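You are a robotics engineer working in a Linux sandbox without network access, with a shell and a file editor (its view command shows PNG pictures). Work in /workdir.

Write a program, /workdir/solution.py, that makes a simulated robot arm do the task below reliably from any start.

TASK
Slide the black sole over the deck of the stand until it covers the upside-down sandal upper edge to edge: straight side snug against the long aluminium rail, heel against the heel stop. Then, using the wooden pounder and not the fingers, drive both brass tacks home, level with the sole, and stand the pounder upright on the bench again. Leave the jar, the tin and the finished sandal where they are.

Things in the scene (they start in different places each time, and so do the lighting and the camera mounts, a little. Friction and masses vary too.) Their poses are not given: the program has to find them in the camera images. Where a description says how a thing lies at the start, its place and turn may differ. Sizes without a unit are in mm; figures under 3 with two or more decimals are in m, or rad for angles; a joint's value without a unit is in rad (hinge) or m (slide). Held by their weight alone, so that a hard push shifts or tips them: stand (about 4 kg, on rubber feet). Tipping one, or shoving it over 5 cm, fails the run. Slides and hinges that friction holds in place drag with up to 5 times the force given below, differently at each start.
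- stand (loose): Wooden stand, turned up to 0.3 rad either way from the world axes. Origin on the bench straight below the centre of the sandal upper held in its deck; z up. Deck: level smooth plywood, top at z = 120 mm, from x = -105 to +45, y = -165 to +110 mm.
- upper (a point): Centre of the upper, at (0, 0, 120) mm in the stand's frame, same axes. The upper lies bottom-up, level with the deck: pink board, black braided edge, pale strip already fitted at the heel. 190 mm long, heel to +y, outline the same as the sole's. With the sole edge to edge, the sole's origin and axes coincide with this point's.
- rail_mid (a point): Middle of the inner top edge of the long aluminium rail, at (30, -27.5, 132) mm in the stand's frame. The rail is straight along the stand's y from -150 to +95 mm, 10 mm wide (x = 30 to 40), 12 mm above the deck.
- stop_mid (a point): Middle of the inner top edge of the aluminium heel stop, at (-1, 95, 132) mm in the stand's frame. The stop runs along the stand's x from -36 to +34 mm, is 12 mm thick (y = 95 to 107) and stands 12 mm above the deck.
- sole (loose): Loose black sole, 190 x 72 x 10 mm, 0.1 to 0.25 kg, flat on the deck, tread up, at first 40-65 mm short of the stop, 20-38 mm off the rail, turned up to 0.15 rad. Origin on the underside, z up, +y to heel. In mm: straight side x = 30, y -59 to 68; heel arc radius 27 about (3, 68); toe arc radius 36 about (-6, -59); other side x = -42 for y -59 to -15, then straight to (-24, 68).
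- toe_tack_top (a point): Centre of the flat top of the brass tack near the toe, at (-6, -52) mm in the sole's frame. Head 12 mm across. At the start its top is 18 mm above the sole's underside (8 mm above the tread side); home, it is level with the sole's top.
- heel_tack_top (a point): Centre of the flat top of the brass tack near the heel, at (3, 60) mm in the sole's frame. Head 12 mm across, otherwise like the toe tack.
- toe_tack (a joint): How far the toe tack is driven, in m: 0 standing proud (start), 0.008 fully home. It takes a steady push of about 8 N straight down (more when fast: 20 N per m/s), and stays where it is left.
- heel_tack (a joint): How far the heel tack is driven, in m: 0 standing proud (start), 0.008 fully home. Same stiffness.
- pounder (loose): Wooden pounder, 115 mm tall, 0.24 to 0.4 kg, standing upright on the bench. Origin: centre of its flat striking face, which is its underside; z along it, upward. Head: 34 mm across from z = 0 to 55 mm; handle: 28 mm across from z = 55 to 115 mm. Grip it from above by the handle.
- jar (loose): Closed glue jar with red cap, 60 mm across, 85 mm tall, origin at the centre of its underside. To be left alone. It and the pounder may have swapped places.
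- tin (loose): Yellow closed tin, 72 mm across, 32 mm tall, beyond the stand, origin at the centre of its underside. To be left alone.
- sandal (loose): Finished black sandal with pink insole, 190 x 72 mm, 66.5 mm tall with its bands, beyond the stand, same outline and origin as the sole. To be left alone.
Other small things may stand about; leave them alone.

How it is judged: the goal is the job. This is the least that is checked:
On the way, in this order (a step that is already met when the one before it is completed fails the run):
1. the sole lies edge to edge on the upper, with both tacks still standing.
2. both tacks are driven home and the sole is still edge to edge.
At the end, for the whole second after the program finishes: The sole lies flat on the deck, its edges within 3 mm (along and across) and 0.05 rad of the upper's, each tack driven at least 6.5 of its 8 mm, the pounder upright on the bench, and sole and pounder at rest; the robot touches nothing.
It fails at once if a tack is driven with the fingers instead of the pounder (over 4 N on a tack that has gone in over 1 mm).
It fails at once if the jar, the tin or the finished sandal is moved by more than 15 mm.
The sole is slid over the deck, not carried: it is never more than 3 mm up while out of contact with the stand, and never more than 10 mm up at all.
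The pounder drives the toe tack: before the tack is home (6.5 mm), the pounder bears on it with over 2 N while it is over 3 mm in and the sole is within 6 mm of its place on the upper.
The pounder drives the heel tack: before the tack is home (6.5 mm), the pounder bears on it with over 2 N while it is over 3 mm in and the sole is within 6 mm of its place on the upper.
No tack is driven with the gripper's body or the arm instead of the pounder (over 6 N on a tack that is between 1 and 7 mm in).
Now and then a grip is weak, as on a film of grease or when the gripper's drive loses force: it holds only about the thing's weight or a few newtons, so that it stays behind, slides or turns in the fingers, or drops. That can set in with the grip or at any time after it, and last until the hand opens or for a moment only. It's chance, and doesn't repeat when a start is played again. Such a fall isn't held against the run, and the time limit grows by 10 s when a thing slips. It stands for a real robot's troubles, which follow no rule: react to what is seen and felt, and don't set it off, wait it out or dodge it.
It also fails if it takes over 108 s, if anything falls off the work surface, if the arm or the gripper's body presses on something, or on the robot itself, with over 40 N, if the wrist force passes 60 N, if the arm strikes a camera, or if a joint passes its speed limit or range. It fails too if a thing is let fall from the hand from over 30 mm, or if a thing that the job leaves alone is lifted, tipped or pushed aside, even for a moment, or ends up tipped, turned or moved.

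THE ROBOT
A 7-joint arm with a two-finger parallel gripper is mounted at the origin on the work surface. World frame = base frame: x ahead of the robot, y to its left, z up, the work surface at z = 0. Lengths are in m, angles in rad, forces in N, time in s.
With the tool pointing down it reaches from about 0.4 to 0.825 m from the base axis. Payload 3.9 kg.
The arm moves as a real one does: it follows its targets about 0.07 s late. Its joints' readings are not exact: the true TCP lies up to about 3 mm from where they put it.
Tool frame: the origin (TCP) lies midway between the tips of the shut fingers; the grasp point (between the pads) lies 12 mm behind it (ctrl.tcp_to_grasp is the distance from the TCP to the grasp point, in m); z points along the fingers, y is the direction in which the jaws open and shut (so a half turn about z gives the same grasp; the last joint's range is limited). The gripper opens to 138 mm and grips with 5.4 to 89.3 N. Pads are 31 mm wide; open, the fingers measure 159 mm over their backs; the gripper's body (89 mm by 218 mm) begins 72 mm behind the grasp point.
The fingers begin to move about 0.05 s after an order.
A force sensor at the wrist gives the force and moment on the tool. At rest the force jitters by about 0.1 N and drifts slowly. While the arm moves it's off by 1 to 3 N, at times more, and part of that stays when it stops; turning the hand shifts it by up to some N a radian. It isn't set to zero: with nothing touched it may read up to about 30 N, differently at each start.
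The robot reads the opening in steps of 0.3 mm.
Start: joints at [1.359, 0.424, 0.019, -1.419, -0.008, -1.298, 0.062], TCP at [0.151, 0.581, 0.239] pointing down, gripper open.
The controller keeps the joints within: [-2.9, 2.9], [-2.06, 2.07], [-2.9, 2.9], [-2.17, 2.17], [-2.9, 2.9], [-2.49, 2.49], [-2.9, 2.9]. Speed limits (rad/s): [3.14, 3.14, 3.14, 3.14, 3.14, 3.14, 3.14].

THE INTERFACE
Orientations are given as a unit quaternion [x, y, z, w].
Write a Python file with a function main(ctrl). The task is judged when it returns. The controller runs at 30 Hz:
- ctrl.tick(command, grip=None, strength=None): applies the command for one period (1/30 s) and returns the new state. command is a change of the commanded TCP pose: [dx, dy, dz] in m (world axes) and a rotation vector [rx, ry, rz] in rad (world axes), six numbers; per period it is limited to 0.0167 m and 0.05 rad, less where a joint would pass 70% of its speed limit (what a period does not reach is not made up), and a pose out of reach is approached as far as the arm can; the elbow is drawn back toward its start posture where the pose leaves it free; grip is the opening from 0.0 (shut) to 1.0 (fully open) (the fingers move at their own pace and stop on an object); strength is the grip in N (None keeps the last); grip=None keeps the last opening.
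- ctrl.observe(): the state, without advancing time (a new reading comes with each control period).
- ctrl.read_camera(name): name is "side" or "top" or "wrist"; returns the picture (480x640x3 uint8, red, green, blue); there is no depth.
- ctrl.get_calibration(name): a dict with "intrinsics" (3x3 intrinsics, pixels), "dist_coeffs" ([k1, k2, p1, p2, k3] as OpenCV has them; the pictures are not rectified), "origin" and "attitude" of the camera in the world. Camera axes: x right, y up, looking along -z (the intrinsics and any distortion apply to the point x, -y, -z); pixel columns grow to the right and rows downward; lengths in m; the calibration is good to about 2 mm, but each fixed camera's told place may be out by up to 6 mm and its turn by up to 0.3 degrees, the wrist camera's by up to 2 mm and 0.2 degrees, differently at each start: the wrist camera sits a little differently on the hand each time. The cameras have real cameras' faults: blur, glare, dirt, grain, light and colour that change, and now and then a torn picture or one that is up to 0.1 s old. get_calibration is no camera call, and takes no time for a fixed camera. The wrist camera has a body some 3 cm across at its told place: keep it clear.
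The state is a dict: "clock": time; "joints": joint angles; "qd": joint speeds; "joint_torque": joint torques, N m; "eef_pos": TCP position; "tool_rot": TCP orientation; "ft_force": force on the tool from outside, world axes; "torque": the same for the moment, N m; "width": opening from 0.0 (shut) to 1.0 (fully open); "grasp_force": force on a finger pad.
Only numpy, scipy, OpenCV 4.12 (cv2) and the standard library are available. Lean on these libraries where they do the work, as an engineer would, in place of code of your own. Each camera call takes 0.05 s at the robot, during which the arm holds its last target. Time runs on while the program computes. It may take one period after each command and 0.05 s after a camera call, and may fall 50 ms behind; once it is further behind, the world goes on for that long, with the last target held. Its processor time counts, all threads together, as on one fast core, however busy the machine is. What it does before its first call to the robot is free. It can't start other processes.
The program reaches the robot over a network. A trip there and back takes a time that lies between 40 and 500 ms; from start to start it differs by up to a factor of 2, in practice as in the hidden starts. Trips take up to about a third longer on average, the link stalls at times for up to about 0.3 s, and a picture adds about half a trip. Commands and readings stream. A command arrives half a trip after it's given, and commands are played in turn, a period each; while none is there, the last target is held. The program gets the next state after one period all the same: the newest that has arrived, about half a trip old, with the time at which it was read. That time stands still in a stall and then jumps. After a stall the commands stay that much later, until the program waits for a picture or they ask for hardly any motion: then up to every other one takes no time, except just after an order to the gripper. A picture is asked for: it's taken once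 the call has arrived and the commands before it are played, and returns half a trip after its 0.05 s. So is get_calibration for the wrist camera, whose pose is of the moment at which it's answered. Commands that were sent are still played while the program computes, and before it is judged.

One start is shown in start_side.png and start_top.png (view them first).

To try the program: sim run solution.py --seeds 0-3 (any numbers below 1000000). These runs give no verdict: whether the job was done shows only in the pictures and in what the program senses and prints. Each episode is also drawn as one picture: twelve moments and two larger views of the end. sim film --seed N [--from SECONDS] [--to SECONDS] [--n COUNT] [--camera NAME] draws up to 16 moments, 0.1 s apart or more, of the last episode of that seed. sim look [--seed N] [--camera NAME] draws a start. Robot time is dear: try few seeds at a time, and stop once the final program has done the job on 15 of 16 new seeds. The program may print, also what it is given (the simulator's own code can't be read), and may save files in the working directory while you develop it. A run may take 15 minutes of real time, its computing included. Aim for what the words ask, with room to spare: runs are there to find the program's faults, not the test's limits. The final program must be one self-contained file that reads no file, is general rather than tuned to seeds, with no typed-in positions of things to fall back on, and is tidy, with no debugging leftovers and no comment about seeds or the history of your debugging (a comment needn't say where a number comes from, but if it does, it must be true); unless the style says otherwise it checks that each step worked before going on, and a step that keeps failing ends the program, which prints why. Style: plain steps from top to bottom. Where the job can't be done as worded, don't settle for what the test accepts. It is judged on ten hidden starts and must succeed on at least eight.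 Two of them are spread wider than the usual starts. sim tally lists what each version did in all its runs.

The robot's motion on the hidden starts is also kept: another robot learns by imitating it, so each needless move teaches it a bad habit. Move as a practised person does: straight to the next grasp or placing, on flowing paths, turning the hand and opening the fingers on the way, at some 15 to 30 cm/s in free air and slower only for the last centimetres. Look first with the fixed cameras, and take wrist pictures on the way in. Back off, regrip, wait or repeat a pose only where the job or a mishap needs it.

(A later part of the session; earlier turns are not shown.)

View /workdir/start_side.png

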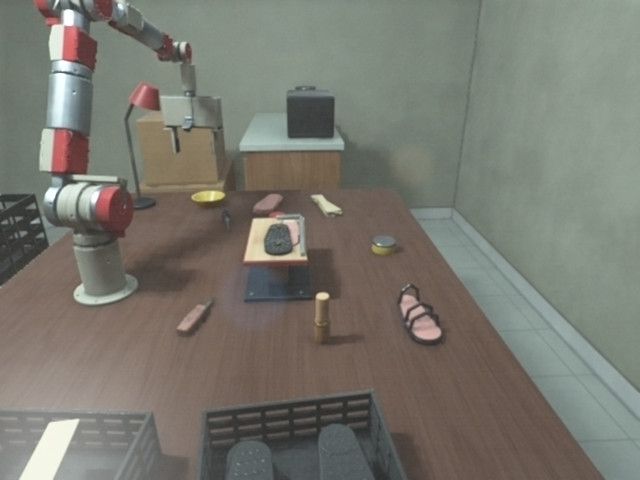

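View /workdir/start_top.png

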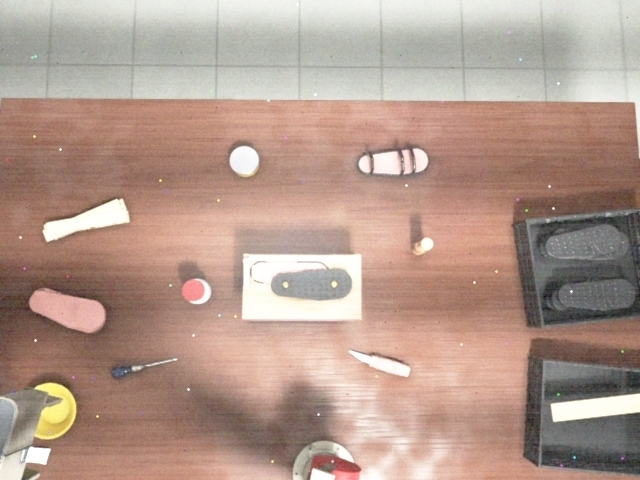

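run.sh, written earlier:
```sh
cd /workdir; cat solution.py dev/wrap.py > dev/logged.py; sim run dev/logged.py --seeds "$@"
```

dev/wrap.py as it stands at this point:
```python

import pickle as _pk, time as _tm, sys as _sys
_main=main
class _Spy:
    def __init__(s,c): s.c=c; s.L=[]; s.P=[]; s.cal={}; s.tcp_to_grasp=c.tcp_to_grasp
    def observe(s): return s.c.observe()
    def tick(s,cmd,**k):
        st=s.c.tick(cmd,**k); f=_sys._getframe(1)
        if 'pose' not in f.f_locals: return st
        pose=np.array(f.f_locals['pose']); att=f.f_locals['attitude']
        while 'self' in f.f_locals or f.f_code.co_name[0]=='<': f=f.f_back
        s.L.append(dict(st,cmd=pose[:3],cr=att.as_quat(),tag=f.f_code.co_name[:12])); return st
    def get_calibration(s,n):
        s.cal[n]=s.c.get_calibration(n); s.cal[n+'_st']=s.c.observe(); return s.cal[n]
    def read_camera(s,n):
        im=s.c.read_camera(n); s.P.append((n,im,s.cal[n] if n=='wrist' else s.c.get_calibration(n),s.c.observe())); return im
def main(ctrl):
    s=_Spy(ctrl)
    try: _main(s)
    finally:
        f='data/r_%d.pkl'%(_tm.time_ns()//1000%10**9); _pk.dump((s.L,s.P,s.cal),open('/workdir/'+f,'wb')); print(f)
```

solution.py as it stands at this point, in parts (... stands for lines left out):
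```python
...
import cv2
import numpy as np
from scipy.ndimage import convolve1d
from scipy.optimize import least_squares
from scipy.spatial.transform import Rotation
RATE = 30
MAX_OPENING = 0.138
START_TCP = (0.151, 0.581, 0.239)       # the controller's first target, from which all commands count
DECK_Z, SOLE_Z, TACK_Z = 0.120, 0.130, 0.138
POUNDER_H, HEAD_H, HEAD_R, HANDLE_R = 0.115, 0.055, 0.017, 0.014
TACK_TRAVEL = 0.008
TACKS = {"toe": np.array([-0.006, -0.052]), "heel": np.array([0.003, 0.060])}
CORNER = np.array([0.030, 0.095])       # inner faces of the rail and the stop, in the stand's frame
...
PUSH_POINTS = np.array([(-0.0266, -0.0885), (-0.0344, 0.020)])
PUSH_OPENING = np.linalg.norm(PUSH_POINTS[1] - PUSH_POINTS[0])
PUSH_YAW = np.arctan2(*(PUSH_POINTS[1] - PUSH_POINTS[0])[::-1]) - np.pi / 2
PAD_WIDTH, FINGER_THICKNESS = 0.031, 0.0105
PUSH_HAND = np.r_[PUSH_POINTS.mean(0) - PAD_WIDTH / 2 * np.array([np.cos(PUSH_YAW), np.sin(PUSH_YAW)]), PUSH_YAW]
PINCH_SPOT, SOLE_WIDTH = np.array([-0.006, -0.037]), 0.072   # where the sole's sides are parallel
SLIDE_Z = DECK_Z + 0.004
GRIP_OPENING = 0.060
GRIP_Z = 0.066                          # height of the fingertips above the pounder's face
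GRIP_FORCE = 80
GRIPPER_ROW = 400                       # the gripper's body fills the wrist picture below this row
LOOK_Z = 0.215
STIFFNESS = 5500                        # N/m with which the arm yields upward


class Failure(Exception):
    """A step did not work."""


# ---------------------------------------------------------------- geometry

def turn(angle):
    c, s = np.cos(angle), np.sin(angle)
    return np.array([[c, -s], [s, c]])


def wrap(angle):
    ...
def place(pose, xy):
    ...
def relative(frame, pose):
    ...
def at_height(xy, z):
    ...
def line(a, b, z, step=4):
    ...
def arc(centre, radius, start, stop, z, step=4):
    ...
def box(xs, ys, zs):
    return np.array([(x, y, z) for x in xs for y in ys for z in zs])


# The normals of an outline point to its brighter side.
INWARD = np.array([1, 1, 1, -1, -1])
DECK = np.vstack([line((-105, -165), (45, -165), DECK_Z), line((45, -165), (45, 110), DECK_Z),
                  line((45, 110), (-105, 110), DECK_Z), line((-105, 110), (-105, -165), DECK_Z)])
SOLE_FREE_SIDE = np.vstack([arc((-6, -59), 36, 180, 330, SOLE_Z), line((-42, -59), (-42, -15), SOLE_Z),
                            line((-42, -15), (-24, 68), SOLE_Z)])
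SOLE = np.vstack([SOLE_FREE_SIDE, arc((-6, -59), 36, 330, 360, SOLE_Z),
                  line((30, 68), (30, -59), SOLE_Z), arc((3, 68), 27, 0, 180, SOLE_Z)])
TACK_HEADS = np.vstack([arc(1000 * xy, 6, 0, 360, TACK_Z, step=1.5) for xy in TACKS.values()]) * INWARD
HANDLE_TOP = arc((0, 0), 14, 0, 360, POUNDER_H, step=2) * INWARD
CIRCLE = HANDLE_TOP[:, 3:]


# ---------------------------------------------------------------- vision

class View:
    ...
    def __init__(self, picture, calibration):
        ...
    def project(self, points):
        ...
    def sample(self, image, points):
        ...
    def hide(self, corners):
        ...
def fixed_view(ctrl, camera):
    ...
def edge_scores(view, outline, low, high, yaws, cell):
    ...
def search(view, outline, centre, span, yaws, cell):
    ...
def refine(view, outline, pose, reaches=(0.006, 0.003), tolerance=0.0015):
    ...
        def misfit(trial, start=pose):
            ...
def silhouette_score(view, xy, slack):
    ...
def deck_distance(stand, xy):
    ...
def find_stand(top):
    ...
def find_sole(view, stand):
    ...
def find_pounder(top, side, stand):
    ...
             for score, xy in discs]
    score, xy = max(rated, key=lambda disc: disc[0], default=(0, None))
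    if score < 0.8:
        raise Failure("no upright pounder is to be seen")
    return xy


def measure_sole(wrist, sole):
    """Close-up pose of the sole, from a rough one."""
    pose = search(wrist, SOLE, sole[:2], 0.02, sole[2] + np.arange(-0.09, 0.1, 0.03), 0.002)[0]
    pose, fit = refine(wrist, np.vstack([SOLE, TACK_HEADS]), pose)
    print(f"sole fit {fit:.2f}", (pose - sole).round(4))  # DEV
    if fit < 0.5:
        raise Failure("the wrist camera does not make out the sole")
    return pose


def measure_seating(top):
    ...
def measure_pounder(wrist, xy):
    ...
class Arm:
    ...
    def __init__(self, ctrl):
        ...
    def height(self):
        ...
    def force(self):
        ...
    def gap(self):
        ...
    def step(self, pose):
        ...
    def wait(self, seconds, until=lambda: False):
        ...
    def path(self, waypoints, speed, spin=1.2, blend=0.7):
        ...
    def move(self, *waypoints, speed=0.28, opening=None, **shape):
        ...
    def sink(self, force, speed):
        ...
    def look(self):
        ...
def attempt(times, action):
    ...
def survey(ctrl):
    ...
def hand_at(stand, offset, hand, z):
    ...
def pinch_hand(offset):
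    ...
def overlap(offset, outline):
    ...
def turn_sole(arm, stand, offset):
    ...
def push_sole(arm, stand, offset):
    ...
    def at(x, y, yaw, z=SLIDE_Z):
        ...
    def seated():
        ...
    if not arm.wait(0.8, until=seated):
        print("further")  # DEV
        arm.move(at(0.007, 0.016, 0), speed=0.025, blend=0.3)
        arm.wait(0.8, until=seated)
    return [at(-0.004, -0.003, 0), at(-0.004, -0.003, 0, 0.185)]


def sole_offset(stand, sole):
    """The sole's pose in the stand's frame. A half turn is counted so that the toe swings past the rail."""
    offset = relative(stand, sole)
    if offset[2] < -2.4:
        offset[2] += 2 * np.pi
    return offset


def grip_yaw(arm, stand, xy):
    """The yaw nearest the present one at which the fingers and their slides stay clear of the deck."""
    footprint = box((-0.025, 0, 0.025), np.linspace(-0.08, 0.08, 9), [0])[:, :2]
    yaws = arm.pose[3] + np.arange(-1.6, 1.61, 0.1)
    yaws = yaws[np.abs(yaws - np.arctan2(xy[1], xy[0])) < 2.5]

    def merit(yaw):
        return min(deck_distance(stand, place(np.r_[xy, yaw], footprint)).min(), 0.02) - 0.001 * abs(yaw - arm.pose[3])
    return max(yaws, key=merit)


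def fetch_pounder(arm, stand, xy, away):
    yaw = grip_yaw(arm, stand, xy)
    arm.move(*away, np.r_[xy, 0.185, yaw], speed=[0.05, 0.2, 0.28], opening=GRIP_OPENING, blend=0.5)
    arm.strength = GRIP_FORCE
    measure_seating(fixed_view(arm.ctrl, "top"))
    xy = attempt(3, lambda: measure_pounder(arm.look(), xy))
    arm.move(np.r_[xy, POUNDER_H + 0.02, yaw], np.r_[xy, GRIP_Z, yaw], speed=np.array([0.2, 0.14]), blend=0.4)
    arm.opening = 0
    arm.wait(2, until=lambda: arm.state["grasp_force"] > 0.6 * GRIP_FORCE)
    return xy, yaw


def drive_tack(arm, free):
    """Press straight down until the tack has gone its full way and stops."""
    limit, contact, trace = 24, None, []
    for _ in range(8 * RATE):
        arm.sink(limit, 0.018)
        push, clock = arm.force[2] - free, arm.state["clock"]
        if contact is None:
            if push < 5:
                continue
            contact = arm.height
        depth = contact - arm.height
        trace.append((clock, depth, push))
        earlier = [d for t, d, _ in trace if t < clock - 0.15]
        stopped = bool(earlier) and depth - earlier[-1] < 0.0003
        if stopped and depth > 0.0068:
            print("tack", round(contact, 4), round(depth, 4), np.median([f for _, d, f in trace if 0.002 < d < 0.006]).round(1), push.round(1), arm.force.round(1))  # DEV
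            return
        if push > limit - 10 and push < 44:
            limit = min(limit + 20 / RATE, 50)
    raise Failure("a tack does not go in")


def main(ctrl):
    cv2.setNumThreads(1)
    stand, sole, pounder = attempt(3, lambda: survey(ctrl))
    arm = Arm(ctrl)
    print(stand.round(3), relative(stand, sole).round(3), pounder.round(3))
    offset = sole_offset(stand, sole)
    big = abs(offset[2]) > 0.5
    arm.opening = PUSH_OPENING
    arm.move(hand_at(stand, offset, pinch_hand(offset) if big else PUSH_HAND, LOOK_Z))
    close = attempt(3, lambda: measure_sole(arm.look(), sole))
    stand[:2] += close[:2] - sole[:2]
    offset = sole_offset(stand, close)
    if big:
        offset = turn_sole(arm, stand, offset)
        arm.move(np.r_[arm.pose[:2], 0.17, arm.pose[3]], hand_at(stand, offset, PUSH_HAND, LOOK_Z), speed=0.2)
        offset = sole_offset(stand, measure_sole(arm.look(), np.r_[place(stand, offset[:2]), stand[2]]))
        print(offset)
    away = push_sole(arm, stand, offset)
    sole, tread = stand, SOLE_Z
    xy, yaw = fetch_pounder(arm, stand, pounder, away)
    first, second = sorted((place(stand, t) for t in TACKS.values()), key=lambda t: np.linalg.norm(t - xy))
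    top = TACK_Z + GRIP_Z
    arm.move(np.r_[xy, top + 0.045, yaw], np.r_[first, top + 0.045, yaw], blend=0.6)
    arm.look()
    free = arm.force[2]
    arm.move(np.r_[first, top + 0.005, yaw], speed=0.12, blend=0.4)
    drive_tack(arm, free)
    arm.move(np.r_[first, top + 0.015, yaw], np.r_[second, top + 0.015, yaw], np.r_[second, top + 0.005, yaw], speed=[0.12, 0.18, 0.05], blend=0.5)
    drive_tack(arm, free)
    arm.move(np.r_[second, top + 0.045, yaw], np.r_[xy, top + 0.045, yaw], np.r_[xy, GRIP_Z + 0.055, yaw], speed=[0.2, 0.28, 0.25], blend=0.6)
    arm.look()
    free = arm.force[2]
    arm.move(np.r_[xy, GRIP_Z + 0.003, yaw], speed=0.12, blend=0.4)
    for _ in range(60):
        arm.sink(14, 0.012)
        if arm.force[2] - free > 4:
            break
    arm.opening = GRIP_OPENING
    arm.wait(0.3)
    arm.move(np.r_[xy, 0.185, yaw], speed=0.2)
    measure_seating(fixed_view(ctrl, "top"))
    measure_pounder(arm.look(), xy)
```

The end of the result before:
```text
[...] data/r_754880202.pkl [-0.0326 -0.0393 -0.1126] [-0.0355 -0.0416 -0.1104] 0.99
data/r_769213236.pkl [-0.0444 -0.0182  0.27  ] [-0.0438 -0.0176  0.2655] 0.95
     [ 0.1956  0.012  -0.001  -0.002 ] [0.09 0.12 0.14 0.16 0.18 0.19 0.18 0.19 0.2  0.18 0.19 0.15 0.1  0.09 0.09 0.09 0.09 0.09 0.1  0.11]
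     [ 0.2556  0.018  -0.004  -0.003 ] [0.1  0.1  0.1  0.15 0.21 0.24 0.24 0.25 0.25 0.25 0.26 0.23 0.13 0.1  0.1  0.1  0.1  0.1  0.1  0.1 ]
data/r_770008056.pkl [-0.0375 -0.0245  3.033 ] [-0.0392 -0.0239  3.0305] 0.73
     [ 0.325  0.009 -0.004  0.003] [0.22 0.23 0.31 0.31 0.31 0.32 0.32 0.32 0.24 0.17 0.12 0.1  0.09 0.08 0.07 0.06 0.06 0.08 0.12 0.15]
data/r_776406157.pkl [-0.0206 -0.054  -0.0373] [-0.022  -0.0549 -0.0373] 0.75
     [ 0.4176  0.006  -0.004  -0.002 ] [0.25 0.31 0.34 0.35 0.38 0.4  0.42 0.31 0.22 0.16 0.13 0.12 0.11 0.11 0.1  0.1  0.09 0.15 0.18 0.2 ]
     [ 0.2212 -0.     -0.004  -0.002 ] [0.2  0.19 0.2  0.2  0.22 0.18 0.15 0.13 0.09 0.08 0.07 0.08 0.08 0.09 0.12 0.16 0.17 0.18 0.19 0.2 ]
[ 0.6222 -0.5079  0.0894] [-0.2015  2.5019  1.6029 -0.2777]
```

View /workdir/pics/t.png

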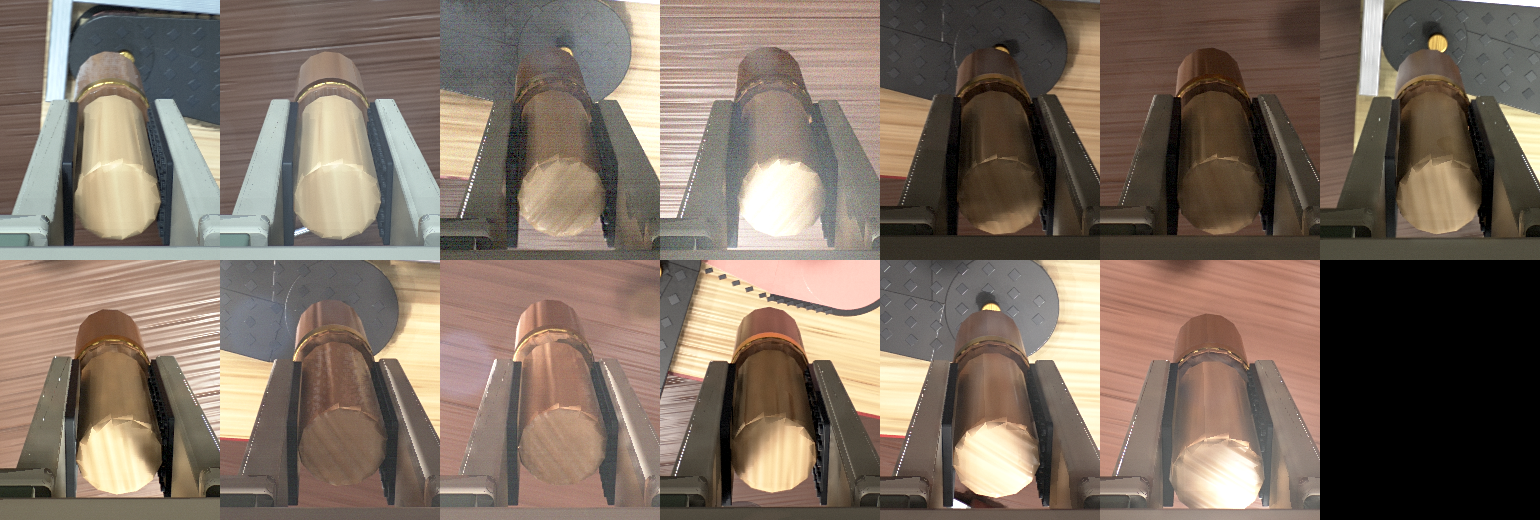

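```bash
cd /workdir; python3 - <<'E'
s=open('solution.py').read()
a=s.index('RATE = 30'); b=s.index('# ---------------------------------------------------------------- geometry')
s=s[:a]+'''# The robot
RATE = 30
START_TCP = (0.151, 0.581, 0.239)       # the controller's first target, from which all commands count
MAX_OPENING, PAD_WIDTH, FINGER_THICKNESS = 0.138, 0.031, 0.0105
STIFFNESS = 5500                        # N/m with which the arm yields upward
GRIPPER_ROW = 400                       # the gripper's body fills the wrist picture below this row

# The things
DECK_Z, SOLE_Z, TACK_Z = 0.120, 0.130, 0.138
CORNER = np.array([0.030, 0.095])       # inner faces of the rail and the stop, in the stand's frame
TACKS = {"toe": np.array([-0.006, -0.052]), "heel": np.array([0.003, 0.060])}
SOLE_WIDTH = 0.072
POUNDER_H, HEAD_H, HEAD_R, HANDLE_R = 0.115, 0.055, 0.017, 0.014

# Handling the sole. A hand is an (x, y, yaw) in the sole's frame.
LOOK_Z, SLIDE_Z = 0.215, DECK_Z + 0.004
PINCH_SPOT = np.array([-0.006, -0.037])  # where the sole's sides are parallel
PUSH_POINTS = np.array([(-0.0266, -0.0885), (-0.037, 0.008)])  # behind the toe, and on the outer side
PUSH_OPENING = np.linalg.norm(PUSH_POINTS[1] - PUSH_POINTS[0])
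PUSH_YAW = np.arctan2(*(PUSH_POINTS[1] - PUSH_POINTS[0])[::-1]) - np.pi / 2
PUSH_HAND = np.r_[PUSH_POINTS.mean(0) - PAD_WIDTH / 2 * np.array([np.cos(PUSH_YAW), np.sin(PUSH_YAW)]), PUSH_YAW]

# Handling the pounder
GRIP_OPENING, GRIP_FORCE = 0.060, 80
GRIP_Z = 0.066                          # height of the fingertips above the pounder's face
HANG = 0.048                            # how far the handle can slide down before it leaves the fingers
CARRY_Z = TACK_Z + GRIP_Z + HANG


class Failure(Exception):
    """A step did not work."""


class Dropped(Failure):
    """The pounder has left the fingers."""


'''+s[b:]
s=s.replace('''TACK_HEADS = np.vstack([arc(1000 * xy, 6, 0, 360, TACK_Z, step=1.5) for xy in TACKS.values()]) * INWARD
HANDLE_TOP = arc((0, 0), 14, 0, 360, POUNDER_H, step=2) * INWARD''','''TACK_HEADS = {name: arc(1000 * xy, 6, 0, 360, TACK_Z, step=1.5) * INWARD for name, xy in TACKS.items()}
HANDLE_TOP = arc((0, 0), 13.5, 0, 360, POUNDER_H, step=2) * INWARD''')
a=s.index('def measure_sole'); 
s=s[:a]+'''def sole_offset(stand, sole):
    """The sole's pose in the stand's frame. A half turn is counted so that the toe swings past the rail."""
    offset = relative(stand, sole)
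    if offset[2] < -2.4:
        offset[2] += 2 * np.pi
    return offset


def measure_sole(wrist, stand, standing):
    """Close-up pose of the sole, given the names of the tacks that still stand."""
    pose = find_sole(wrist, stand)
    # Close to its place, the sole's rail side and heel merge with the upper's black edge.
    edge = SOLE_FREE_SIDE if np.all(np.abs(relative(stand, pose)) < (0.012, 0.012, 0.15)) else SOLE
    pose, fit = refine(wrist, np.vstack([edge] + [TACK_HEADS[name] for name in standing]), pose)
    print(f"sole fit {fit:.2f}")  # DEV
    if fit < 0.5:
        raise Failure("the wrist camera does not make out the sole")
    return pose


def measure_stand(wrist, stand):
    """Close-up pose of the stand, from one that is good to a few millimetres."""
    pose, fit = refine(wrist, DECK, stand, (0.008, 0.004))
    print(f"deck fit {fit:.2f}", (pose - stand).round(4))  # DEV
    if fit < 0.4:
        raise Failure("the wrist camera does not make out the deck")
    return pose


def measure_pounder(wrist, spot):
    """Close-up position of the pounder that stands near spot = (x, y, height of its face)."""
    outline = HANDLE_TOP + (0, 0, spot[2], 0, 0)
    pose, score = search(wrist, outline, spot[:2], 0.045, [0], 0.001)
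    pose, fit = refine(wrist, outline, pose, (0.003, 0.002))
    print(f"pounder {score:.2f} {fit:.2f}", (pose[:2] - spot[:2]).round(4))  # DEV
    if score < 0.42 or fit < 0.45:
        raise Failure("the wrist camera sees no upright pounder")
    return np.r_[pose[:2], spot[2]]


def measure_hang(wrist, tcp, yaw):
    """How far the face of the held pounder is below the fingertips, from the rims of its handle and head."""
    rims = np.vstack([HANDLE_TOP, arc((0, 0), 17, -60, 60, HEAD_H, step=2), arc((0, 0), 17, -60, 60, 0, step=2)])
    trials = box(np.arange(-0.004, 0.0041, 0.001), np.arange(-0.003, 0.0031, 0.001),
                 GRIP_Z + np.arange(-0.012, HANG, 0.002))
    points = rims[:, :3] + trials[:, None] * (1, 1, -1)
    smooth = cv2.GaussianBlur(wrist.grey, (0, 0), 1.0)
    inner, outer = (wrist.sample(smooth, at_height(place(np.r_[tcp[:2], yaw], points[..., :2] + side * rims[:, 3:]),
                                                   tcp[2] + points[..., 2])) for side in (-0.0007, 0.0007))
    contrast = np.abs(inner - outer)
    scores = (contrast / (contrast + 3 * np.median(contrast) + 0.5)).mean(1)
    print("hang", trials[scores.argmax()].round(3), scores.max().round(2), scores[np.abs(trials[:, 2] - trials[scores.argmax(), 2]) > 0.012].max().round(2))  # DEV
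    return trials[scores.argmax(), 2]


def sole_has_moved(top):
    """Whether the top camera shows the sole clearly off its place. Glare that hides the deck proves nothing."""
    try:
        stand = find_stand(top)
    except Failure:
        return False
    offset = relative(stand, find_sole(top, stand))
    print("top check", offset.round(4))  # DEV
    return np.any(np.abs(offset) > (0.003, 0.003, 0.05))


# ---------------------------------------------------------------- motion

class Arm:
    """The robot, with the tool pointing down. A pose is (x, y, z, yaw)."""

    def __init__(self, ctrl):
        self.ctrl = ctrl
        self.opening, self.strength, self.holding = MAX_OPENING, GRIP_FORCE, False
        self.camera = ctrl.get_calibration("wrist")
        self.state = ctrl.observe()
        self.unloaded = self.state["ft_force"]
        tool = Rotation.from_quat(self.state["tool_rot"])
        self.mount = (tool.inv().apply(self.camera["origin"] - self.tcp),
                      tool.inv() * Rotation.from_quat(self.camera["attitude"]))
        ahead = tool.apply([1, 0, 0])
        self.pose = np.r_[START_TCP, np.arctan2(ahead[1], ahead[0])]

    @property
    def tcp(self):
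        return np.asarray(self.state["eef_pos"])

    @property
    def force(self):
        """Force on the tool, counted from the last wrist picture, at which it touched nothing."""
        return np.subtract(self.state["ft_force"], self.unloaded)

    @property
    def gap(self):
        return self.state["width"] * MAX_OPENING

    def above(self, xy, z):
        """The pose at a place, with the present yaw."""
        return np.r_[xy[:2], z, self.pose[3]]

    def step(self, pose):
        change = pose - self.pose
        self.state = self.ctrl.tick(np.r_[change[:3], 0, 0, change[3]],
                                    grip=self.opening / MAX_OPENING, strength=self.strength)
        self.pose = np.array(pose)
        if self.holding and self.gap < HANDLE_R:
            self.holding = False
            for share in np.linspace(0.8, 0, 5):
                self.step(self.pose + share * change)
            raise Dropped("the pounder slipped out of the fingers")

    def wait(self, seconds, until=lambda: False):
        for _ in range(round(seconds * RATE)):
            self.step(self.pose)
            if until():
                break

    def move(self, *waypoints, speed=0.28, spin=1.2, blend=0.6, max_force=np.inf):
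        """Follow the waypoints, at one speed or one per leg, with the start, the corners and the end rounded off."""
        points = np.vstack([self.pose, waypoints])
        legs = np.diff(points, axis=0)
        durations = np.maximum(np.linalg.norm(legs[:, :3], axis=1) / speed, np.abs(legs[:, 3]) / spin)
        times = np.r_[0, np.cumsum(durations + 1e-6)]
        half = round(blend * RATE / 2)
        clock = np.arange(1 - half, times[-1] * RATE + half + 1) / RATE
        poses = np.column_stack([np.interp(clock, times, column) for column in points.T])
        nearest = min(0.42, np.linalg.norm(points[:, :2], axis=1).min())  # bend round the robot's base
        poses[:, :2] *= np.maximum(1, nearest / np.linalg.norm(poses[:, :2], axis=1, keepdims=True))
        window = np.hanning(2 * half + 1)
        for pose in convolve1d(poses, window / window.sum(), axis=0, mode="nearest"):
            self.step(pose)
            if np.linalg.norm(self.force) > max_force:
                raise Failure("the fingers ran into something")

    def sink(self, force, speed):
        """One period of going down. The target never leads the tool by more than gives `force` on contact."""
        z = max(self.pose[2] - speed / RATE, self.tcp[2] - force / STIFFNESS)
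        self.step(self.above(self.pose, min(z, self.pose[2])))

    def grip(self, strength, width):
        """Close on something of the given width."""
        self.opening, self.strength = 0, strength
        self.wait(1.5, until=lambda: self.state["grasp_force"] > 0.5 * strength
                  or (self.state["grasp_force"] > 1 and abs(self.gap - width) < 0.003))
        if abs(self.gap - width) > 0.004:
            raise Failure(f"the fingers closed to {1000 * self.gap:.0f} mm instead of {1000 * width:.0f} mm")

    def release(self, opening):
        """Stop bearing down and open."""
        self.holding = False
        self.move(self.above(self.pose, max(self.pose[2], self.tcp[2])), speed=0.06, blend=0.1)
        self.opening = opening
        self.wait(0.25)

    def look(self):
        """A wrist picture, taken at rest, in which the gripper is disregarded."""
        self.wait(0.15)
        picture = self.ctrl.read_camera("wrist")
        self.state = self.ctrl.observe()
        self.unloaded = self.state["ft_force"]
        tool = Rotation.from_quat(self.state["tool_rot"])
        view = View(picture, {**self.camera, "origin": self.tcp + tool.apply(self.mount[0]),
                              "attitude": (tool * self.mount[1]).as_quat()})
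        view.clear[GRIPPER_ROW:] = 0
        for side in (-1, 1):
            finger = np.vstack([box((-0.016, 0.016), side * (self.gap / 2 + np.array([0, thickness])), [z])
                                for z, thickness in ((0, 0.012), (-0.08, 0.02))])
            view.hide(self.tcp + tool.apply(finger))
        return view


def attempt(times, action):
    """Repeat an action until it works; the last failure stands."""
    for _ in range(times - 1):
        try:
            return action()
        except Dropped:
            raise
        except Failure as failure:
            print(f"Once more, as {failure}.")
    return action()


# ---------------------------------------------------------------- the sole

def hand_at(stand, offset, hand, z):
    """World pose of a hand on a sole that lies at `offset` in the stand's frame."""
    offset = np.asarray(offset)
    return np.r_[place(stand, place(offset, hand[:2])), z, stand[2] + offset[2] + hand[2]]


def needs_turning(offset):
    return abs(offset[2]) > 0.45


def hand_for(offset):
    """The hand that pushes the sole, or pinches it the way round that keeps the wrist in range for the turn."""
    return np.r_[PINCH_SPOT, -np.sign(offset[2]) * np.pi / 2] if needs_turning(offset) else PUSH_HAND


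def overlap(offset, outline):
    """How far an outline on a sole at `offset` reaches past the rail and the stop; negative when clear."""
    return place(offset, outline).max(0) - CORNER


def turn_sole(arm, stand, offset):
    """Pinch the sole's sides and swing it round on the deck until its heel points at the stop."""
    hand = hand_for(offset)
    fingers = PINCH_SPOT + box((-1, 1), (-1, 1), [0])[:, :2] * (SOLE_WIDTH / 2 + FINGER_THICKNESS, PAD_WIDTH / 2)
    opening = SOLE_WIDTH + np.clip(-overlap(offset, fingers)[0], 0.005, 0.014)
    arm.opening = opening
    arm.move(hand_at(stand, offset, hand, SOLE_Z + 0.02), hand_at(stand, offset, hand, SLIDE_Z),
             speed=[0.2, 0.06], blend=0.5, max_force=20)
    arm.grip(20, SOLE_WIDTH)
    outline = np.vstack([SOLE[:, :2], fingers])
    goal = np.array([-0.028, -0.030, 0])
    waypoints = []
    for share in np.linspace(0, 1, 25)[1:]:
        between = offset + share * (goal - offset)
        between[:2] -= np.maximum(overlap(between, outline) + 0.012, 0)
        waypoints.append(hand_at(stand, between, hand, SLIDE_Z - 0.0005))
    arm.move(*waypoints, speed=0.1, max_force=30)
    arm.release(SOLE_WIDTH + 0.014)
    arm.move(arm.above(arm.pose, 0.175), hand_at(stand, goal, PUSH_HAND, LOOK_Z), speed=0.2)


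def push_sole(arm, stand, offset):
    """Push the sole home with the corners of the pads. The arm's give takes up the few millimetres of overtravel."""
    def at(x, y, yaw=0, z=SLIDE_Z):
        return hand_at(stand, (x, y, yaw), PUSH_HAND, z)
    # Both fingers bring the heel against the stop, just short of the rail.
    behind = offset - (0.009, 0.005, 0)
    x = max(offset[0], -0.005)
    arm.opening = PUSH_OPENING
    arm.move(at(*behind, SOLE_Z + 0.02), at(*behind), at(*offset), at(x, max(offset[1], -0.006)), at(x, 0.007),
             speed=[0.2, 0.07, 0.035, 0.08, 0.04], blend=0.4, max_force=25)
    # Opening takes the toe finger away, so that the other alone squares the sole up on the rail.
    arm.opening = PUSH_OPENING + 0.022
    arm.move(at(x + 0.002, 0.001), at(0.010, 0.003), speed=0.035, blend=0.3, max_force=25)
    arm.wait(0.1)
    # A finger that still pressed would lift the sole, so it comes clear before it rises.
    arm.move(at(-0.008, -0.002), at(-0.012, -0.003, z=SOLE_Z + 0.004), at(-0.012, -0.003, z=LOOK_Z),
             speed=[0.06, 0.07, 0.22], blend=0.35)


def seat_sole(arm, stand, sole, standing):
    """Slide the sole onto the upper, starting from the top camera's poses. Returns the stand's close-up pose."""
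    def measure(stand, shift):
        wrist = arm.look()
        close = measure_sole(wrist, stand, standing)
        stand = measure_stand(wrist, stand + shift * np.r_[close[:2] - sole[:2], 0])
        return stand, sole_offset(stand, close)

    offset = sole_offset(stand, sole)
    arm.opening = PUSH_OPENING
    arm.move(hand_at(stand, offset, hand_for(offset), LOOK_Z), blend=0.7)
    stand, offset = attempt(3, lambda: measure(stand, True))
    for _ in range(5):
        print("offset", offset.round(4))  # DEV
        try:
            (turn_sole if needs_turning(offset) else push_sole)(arm, stand, offset)
        except Failure as failure:
            print(f"Backing off, as {failure}.")
            arm.opening = min(max(arm.opening, arm.gap) + 0.008, MAX_OPENING)
            clear = arm.tcp[:2] - turn(stand[2]) @ (0.004, 0.002)
            arm.move(arm.above(clear, arm.tcp[2]), speed=0.06)
            arm.move(arm.above(clear, LOOK_Z), speed=0.15)
        stand, offset = attempt(3, lambda: measure(stand, False))
        if np.all(np.abs(offset) < (0.002, 0.002, 0.025)):
            print("seated", offset.round(4))  # DEV
            return stand
    raise Failure("the sole does not come to lie edge to edge on the upper")


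# ---------------------------------------------------------------- the pounder

def grip_yaw(arm, stand, xy):
    """The yaw nearest the present one at which the gripper does not overhang the deck."""
    footprint = box((-0.03, 0, 0.03), np.linspace(-0.11, 0.11, 11), [0])[:, :2]
    yaws = arm.pose[3] + np.arange(-1.8, 1.81, 0.1)
    yaws = yaws[np.abs(yaws - np.arctan2(xy[1], xy[0])) < 2.4]

    def merit(yaw):
        clearance = deck_distance(stand, place(np.r_[xy, yaw], footprint))
        return np.minimum(clearance, 0.015).mean() - 1e-5 * abs(yaw - arm.pose[3])
    return max(yaws, key=merit)


def take_pounder(arm, stand, spot):
    """Grip the pounder that stands near spot = (x, y, height of its face). Returns where it stood."""
    yaw = grip_yaw(arm, stand, spot[:2]) if spot[2] < DECK_Z else arm.pose[3]
    arm.opening = GRIP_OPENING
    arm.move(np.r_[spot + (0, 0, POUNDER_H + 0.065), yaw], blend=0.7)
    spot = attempt(2, lambda: measure_pounder(arm.look(), spot))
    arm.move(arm.above(spot, spot[2] + POUNDER_H + 0.02), arm.above(spot, spot[2] + GRIP_Z),
             speed=[0.2, 0.14], blend=0.4, max_force=15)
    arm.grip(GRIP_FORCE, 2 * HANDLE_R)
    arm.holding = True
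    return spot


def look_at_hang(arm):
    """How far the pounder's face hangs below the fingertips; more than it was gripped at if it has slid."""
    hang = measure_hang(arm.look(), arm.tcp, arm.pose[3])
    return hang if abs(hang - GRIP_Z) > 0.007 else GRIP_Z


def press_tack(arm):
    """Press straight down until the tack stops. Returns whether the handle slid in the fingers meanwhile."""
    limit, contact, trace = 30, None, []
    for _ in range(10 * RATE):
        arm.sink(limit, 0.018)
        push, clock = arm.force[2], arm.state["clock"]
        if arm.tcp[2] < SOLE_Z + HEAD_H - 0.008:
            raise Failure("the pounder met no tack")
        if contact is None:
            if push < 5:
                continue
            contact = arm.tcp[2]
        depth = contact - arm.tcp[2]
        trace.append((clock, depth, push))
        earlier = [d for t, d, _ in trace if t < clock - 0.1]
        if not earlier or depth - earlier[-1] > 0.0005:
            continue
        # Home is a stop after the tack's own travel, well above the force that moved it, or a stop at full force.
        sliding = [f for _, d, f in trace if 0.002 < d < 0.006]
        after_travel = 0.007 < depth < 0.0092 and push > max(sliding, default=np.inf) + 6
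        if after_travel or push > 45:
            print("tack", round(contact, 4), round(depth, 4), np.round(max(sliding, default=0), 1), arm.force.round(1))  # DEV
            return depth > 0.0092
        if push > limit - 12:
            limit = min(limit + 15 / RATE, 62)
    raise Failure("a tack does not go in")


def drive_tacks(arm, stand, standing):
    """Drive the tacks named in `standing`, nearest first, and strike them off the list."""
    order = sorted(standing, key=lambda name: np.linalg.norm(place(stand, TACKS[name]) - arm.pose[:2]))
    arm.move(arm.above(arm.pose, CARRY_Z), arm.above(place(stand, TACKS[order[0]]), CARRY_Z))
    top = TACK_Z + look_at_hang(arm)
    for name in order:
        xy = place(stand, TACKS[name])
        if name == order[0]:
            arm.move(arm.above(xy, min(top + 0.005, CARRY_Z)), speed=0.12, blend=0.4)
        else:
            arm.move(arm.above(arm.pose, top + 0.015), arm.above(xy, top + 0.015), arm.above(xy, top + 0.003),
                     speed=[0.12, 0.18, 0.05], blend=0.5)
        slid = press_tack(arm)
        standing.remove(name)
        top = arm.tcp[2] + TACK_Z - SOLE_Z
        if slid or abs(top - TACK_Z - GRIP_Z) > 0.006:
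            print("The handle slid in the fingers: taking a new grip.")
            arm.release(2 * HANDLE_R + 0.02)
            arm.move(arm.above(xy, SOLE_Z + GRIP_Z), speed=0.08, blend=0.3)
            arm.grip(GRIP_FORCE, 2 * HANDLE_R)
            arm.holding, top = True, TACK_Z + GRIP_Z


def set_down(arm, contact_z):
    """Lower what is held onto the bench, which it should meet with the fingertips at `contact_z`, and let go."""
    arm.move(arm.above(arm.pose, min(contact_z + 0.004, arm.pose[2])), speed=0.12, blend=0.4)
    for _ in range(8 * RATE):
        arm.sink(22, 0.014)
        if arm.force[2] > 4 or arm.tcp[2] < HEAD_H - 0.006:
            break
    arm.release(GRIP_OPENING)


def return_pounder(arm, home):
    """Stand the pounder where it was taken from, and see that it stays up."""
    lift = [arm.above(arm.pose, CARRY_Z), arm.above(home, CARRY_Z)] if arm.pose[2] > DECK_Z else []
    arm.move(*lift, arm.above(home, GRIP_Z + HANG + 0.004))
    set_down(arm, look_at_hang(arm))
    arm.move(arm.above(home, POUNDER_H + 0.055), speed=0.2, blend=0.5)
    attempt(2, lambda: measure_pounder(arm.look(), home))


def survey(ctrl):
    top, side = fixed_view(ctrl, "top"), fixed_view(ctrl, "side")
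    stand = find_stand(top)
    return stand, find_sole(top, stand), np.r_[find_pounder(top, side, stand), 0]


def main(ctrl):
    cv2.setNumThreads(1)
    standing = list(TACKS)
    stand, sole, home = attempt(3, lambda: survey(ctrl))
    arm = Arm(ctrl)
    stand = seat_sole(arm, stand, sole, standing)
    home = take_pounder(arm, stand, home)
    drive_tacks(arm, stand, standing)
    return_pounder(arm, home)
    print(sole_has_moved(fixed_view(ctrl, "top")))
'''
open('solution.py','w').write(s)
w=open('dev/wrap.py').read()
w=w.replace("att=f.f_locals['attitude']","att=Rotation.from_euler('xz',[np.pi,pose[3]])")
open('dev/wrap.py','w').write(w)
E
sh dev/run.sh 6,7,8,10,11,12 | grep -v drawn
```

```text
seed 6: ran (32.7 s, 1.0 s of it while the program computed)
  peaks (forces smoothed over 0.04 s; joint_speed as a share of its limit): {'wrist_N': 18.24, 'joint_speed': 0.21}
  printed:
    sole fit 0.76
    deck fit 0.81 [ 0.0021 -0.0004 -0.0029]
    offset [-0.0196 -0.0485 -0.0518]
    sole fit 0.90
    deck fit 0.46 [-0.0004 -0.0002 -0.0001]
    seated [0.0011 0.0011 0.0005]
    pounder 0.71 1.00 [0.0014 0.0029]
    hang [0.001 0.    0.064] 0.54 0.4
    tack 0.2033 0.0081 12.8 [-1.   1.8 19.9]
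    tack 0.2033 0.0082 12.2 [-2.2  0.1 19.8]
    hang [0.    0.    0.066] 0.56 0.4
    pounder 0.76 1.00 [ 0.0004 -0.0004]
    top check [0.0004 0.0001 0.0063]
    False
    data/r_56190550.pkl
seed 7: ran (31.78 s, 0.92 s of it while the program computed)
  peaks (forces smoothed over 0.04 s; joint_speed as a share of its limit): {'wrist_N': 21.91, 'joint_speed': 0.28}
  printed:
    sole fit 0.53
    deck fit 1.00 [ 0.0025 -0.0009  0.0022]
    offset [-0.0361 -0.043   0.0399]
    sole fit 0.74
    deck fit 0.87 [ 0.0003 -0.0003 -0.0018]
    seated [-0.     -0.0007 -0.0023]
    pounder 0.76 0.79 [0.0008 0.0047]
    hang [-0.004  0.001  0.072] 0.63 0.5
    tack 0.2041 0.008 11.5 [-3.   1.  18.6]
    tack 0.2041 0.0081 11.7 [-4.5  1.9 18.6]
    hang [0.    0.001 0.066] 0.61 0.42
    pounder 0.76 0.81 [-0.0002  0.0012]
    top check [-0.0015 -0.0006  0.0062]
    False
    data/r_54699824.pkl
seed 8: ran (32.88 s, 0.89 s of it while the program computed)
  peaks (forces smoothed over 0.04 s; joint_speed as a share of its limit): {'wrist_N': 22.9, 'joint_speed': 0.22}
  printed:
    sole fit 0.83
    deck fit 0.75 [ 0.0012  0.0012 -0.0004]
    offset [-0.0219 -0.0549 -0.037 ]
    sole fit 1.00
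    deck fit 0.59 [-0.0012 -0.0001 -0.0109]
    seated [0.0014 0.0005 0.0129]
    pounder 0.84 1.00 [0.0006 0.004 ]
    hang [-0.001  0.001  0.07 ] 0.65 0.47
    tack 0.2057 0.0081 13.6 [-1.9  1.  21.2]
    tack 0.2057 0.0081 13.1 [-0.4  0.1 19.9]
    hang [-0.001  0.001  0.07 ] 0.63 0.51
    pounder 0.84 1.00 [0.0013 0.0001]
    top check [0.0014 0.0015 0.007 ]
    False
    data/r_58037815.pkl
seed 10: ran (50.88 s, 1.45 s of it while the program computed)
  peaks (forces smoothed over 0.04 s; joint_speed as a share of its limit): {'wrist_N': 43.74, 'joint_speed': 0.37}
  printed:
    sole fit 0.83
    deck fit 0.74 [ 0.0015 -0.0008  0.0028]
    offset [-0.0392 -0.0239  3.0303]
    sole fit 0.79
    deck fit 1.00 [ 0.0002  0.0037 -0.    ]
    offset [-0.0305 -0.03    0.0259]
    sole fit 0.93
    deck fit 0.75 [0.0006 0.0005 0.0022]
    offset [-0.0017 -0.0015  0.0304]
    sole fit 0.90
    deck fit 0.71 [-0.     -0.0005 -0.0006]
    offset [ 0.0002 -0.0027 -0.0023]
    sole fit 0.92
    deck fit 0.75 [0.     0.0004 0.001 ]
    seated [ 0.0002 -0.0011 -0.0027]
    pounder 0.75 1.00 [ 0.0001 -0.0007]
    hang [-0.003  0.002  0.072] 0.6 0.5
    tack 0.2103 0.0079 12.3 [-2.4  0.6 19.2]
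    The handle slid in the fingers: taking a new grip.
    tack 0.204 0.0139 12.0 [-5.9  2.6 45.1]
    The handle slid in the fingers: taking a new grip.
    hang [-0.004  0.002  0.066] 0.63 0.43
    pounder 0.73 1.00 [-0.0025  0.0013]
    top check [ 0.0006 -0.001   0.0021]
    False
    data/r_77218840.pkl
seed 11: ran (34.84 s, 0.72 s of it while the program computed)
  peaks (forces smoothed over 0.04 s; joint_speed as a share of its limit): {'wrist_N': 42.4, 'joint_speed': 0.26}
  printed:
    sole fit 0.81
    deck fit 0.99 [ 0.0035  0.0013 -0.003 ]
    offset [-0.0355 -0.0417 -0.1095]
    sole fit 1.00
    deck fit 0.57 [-0.0009 -0.0002 -0.0028]
    seated [ 0.0003 -0.0006  0.0012]
    pounder 0.80 0.95 [0.02   0.0253]
    hang [-0.003 -0.001  0.07 ] 0.58 0.46
    tack 0.2038 0.019 9.8 [-7.4  0.3 45.1]
    The handle slid in the fingers: taking a new grip.
    tack 0.2012 0.0081 13.1 [-3.1  0.1 20.7]
    hang [-0.002 -0.001  0.068] 0.61 0.48
    pounder 0.81 1.00 [ 0.0008 -0.0006]
    False
    data/r_95148781.pkl
seed 12: ran (34.83 s, 1.02 s of it while the program computed)
  peaks (forces smoothed over 0.04 s; joint_speed as a share of its limit): {'wrist_N': 24.52, 'joint_speed': 0.22}
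  printed:
    sole fit 0.93
    deck fit 0.98 [ 0.0005  0.0027 -0.0022]
    offset [-0.0384 -0.0309 -0.0422]
    sole fit 0.90
    deck fit 0.73 [-0.0003 -0.0006  0.0008]
    offset [ 0.0002 -0.0027  0.0008]
    sole fit 0.89
    deck fit 0.71 [-0.0002  0.0003 -0.0006]
    seated [ 0.0002 -0.0004  0.0031]
    pounder 0.86 1.00 [-0.0032  0.0009]
    hang [-0.003  0.     0.07 ] 0.51 0.44
    tack 0.2037 0.0081 12.2 [-1.9 -0.  18.5]
    tack 0.2037 0.0081 12.3 [-4.4  0.1 19.1]
    hang [-0.002  0.     0.068] 0.54 0.46
    pounder 0.86 1.00 [0.0004 0.0009]
    top check [-0.0019  0.0031  0.0064]
    True
    data/r_89062813.pkl
6 run
```

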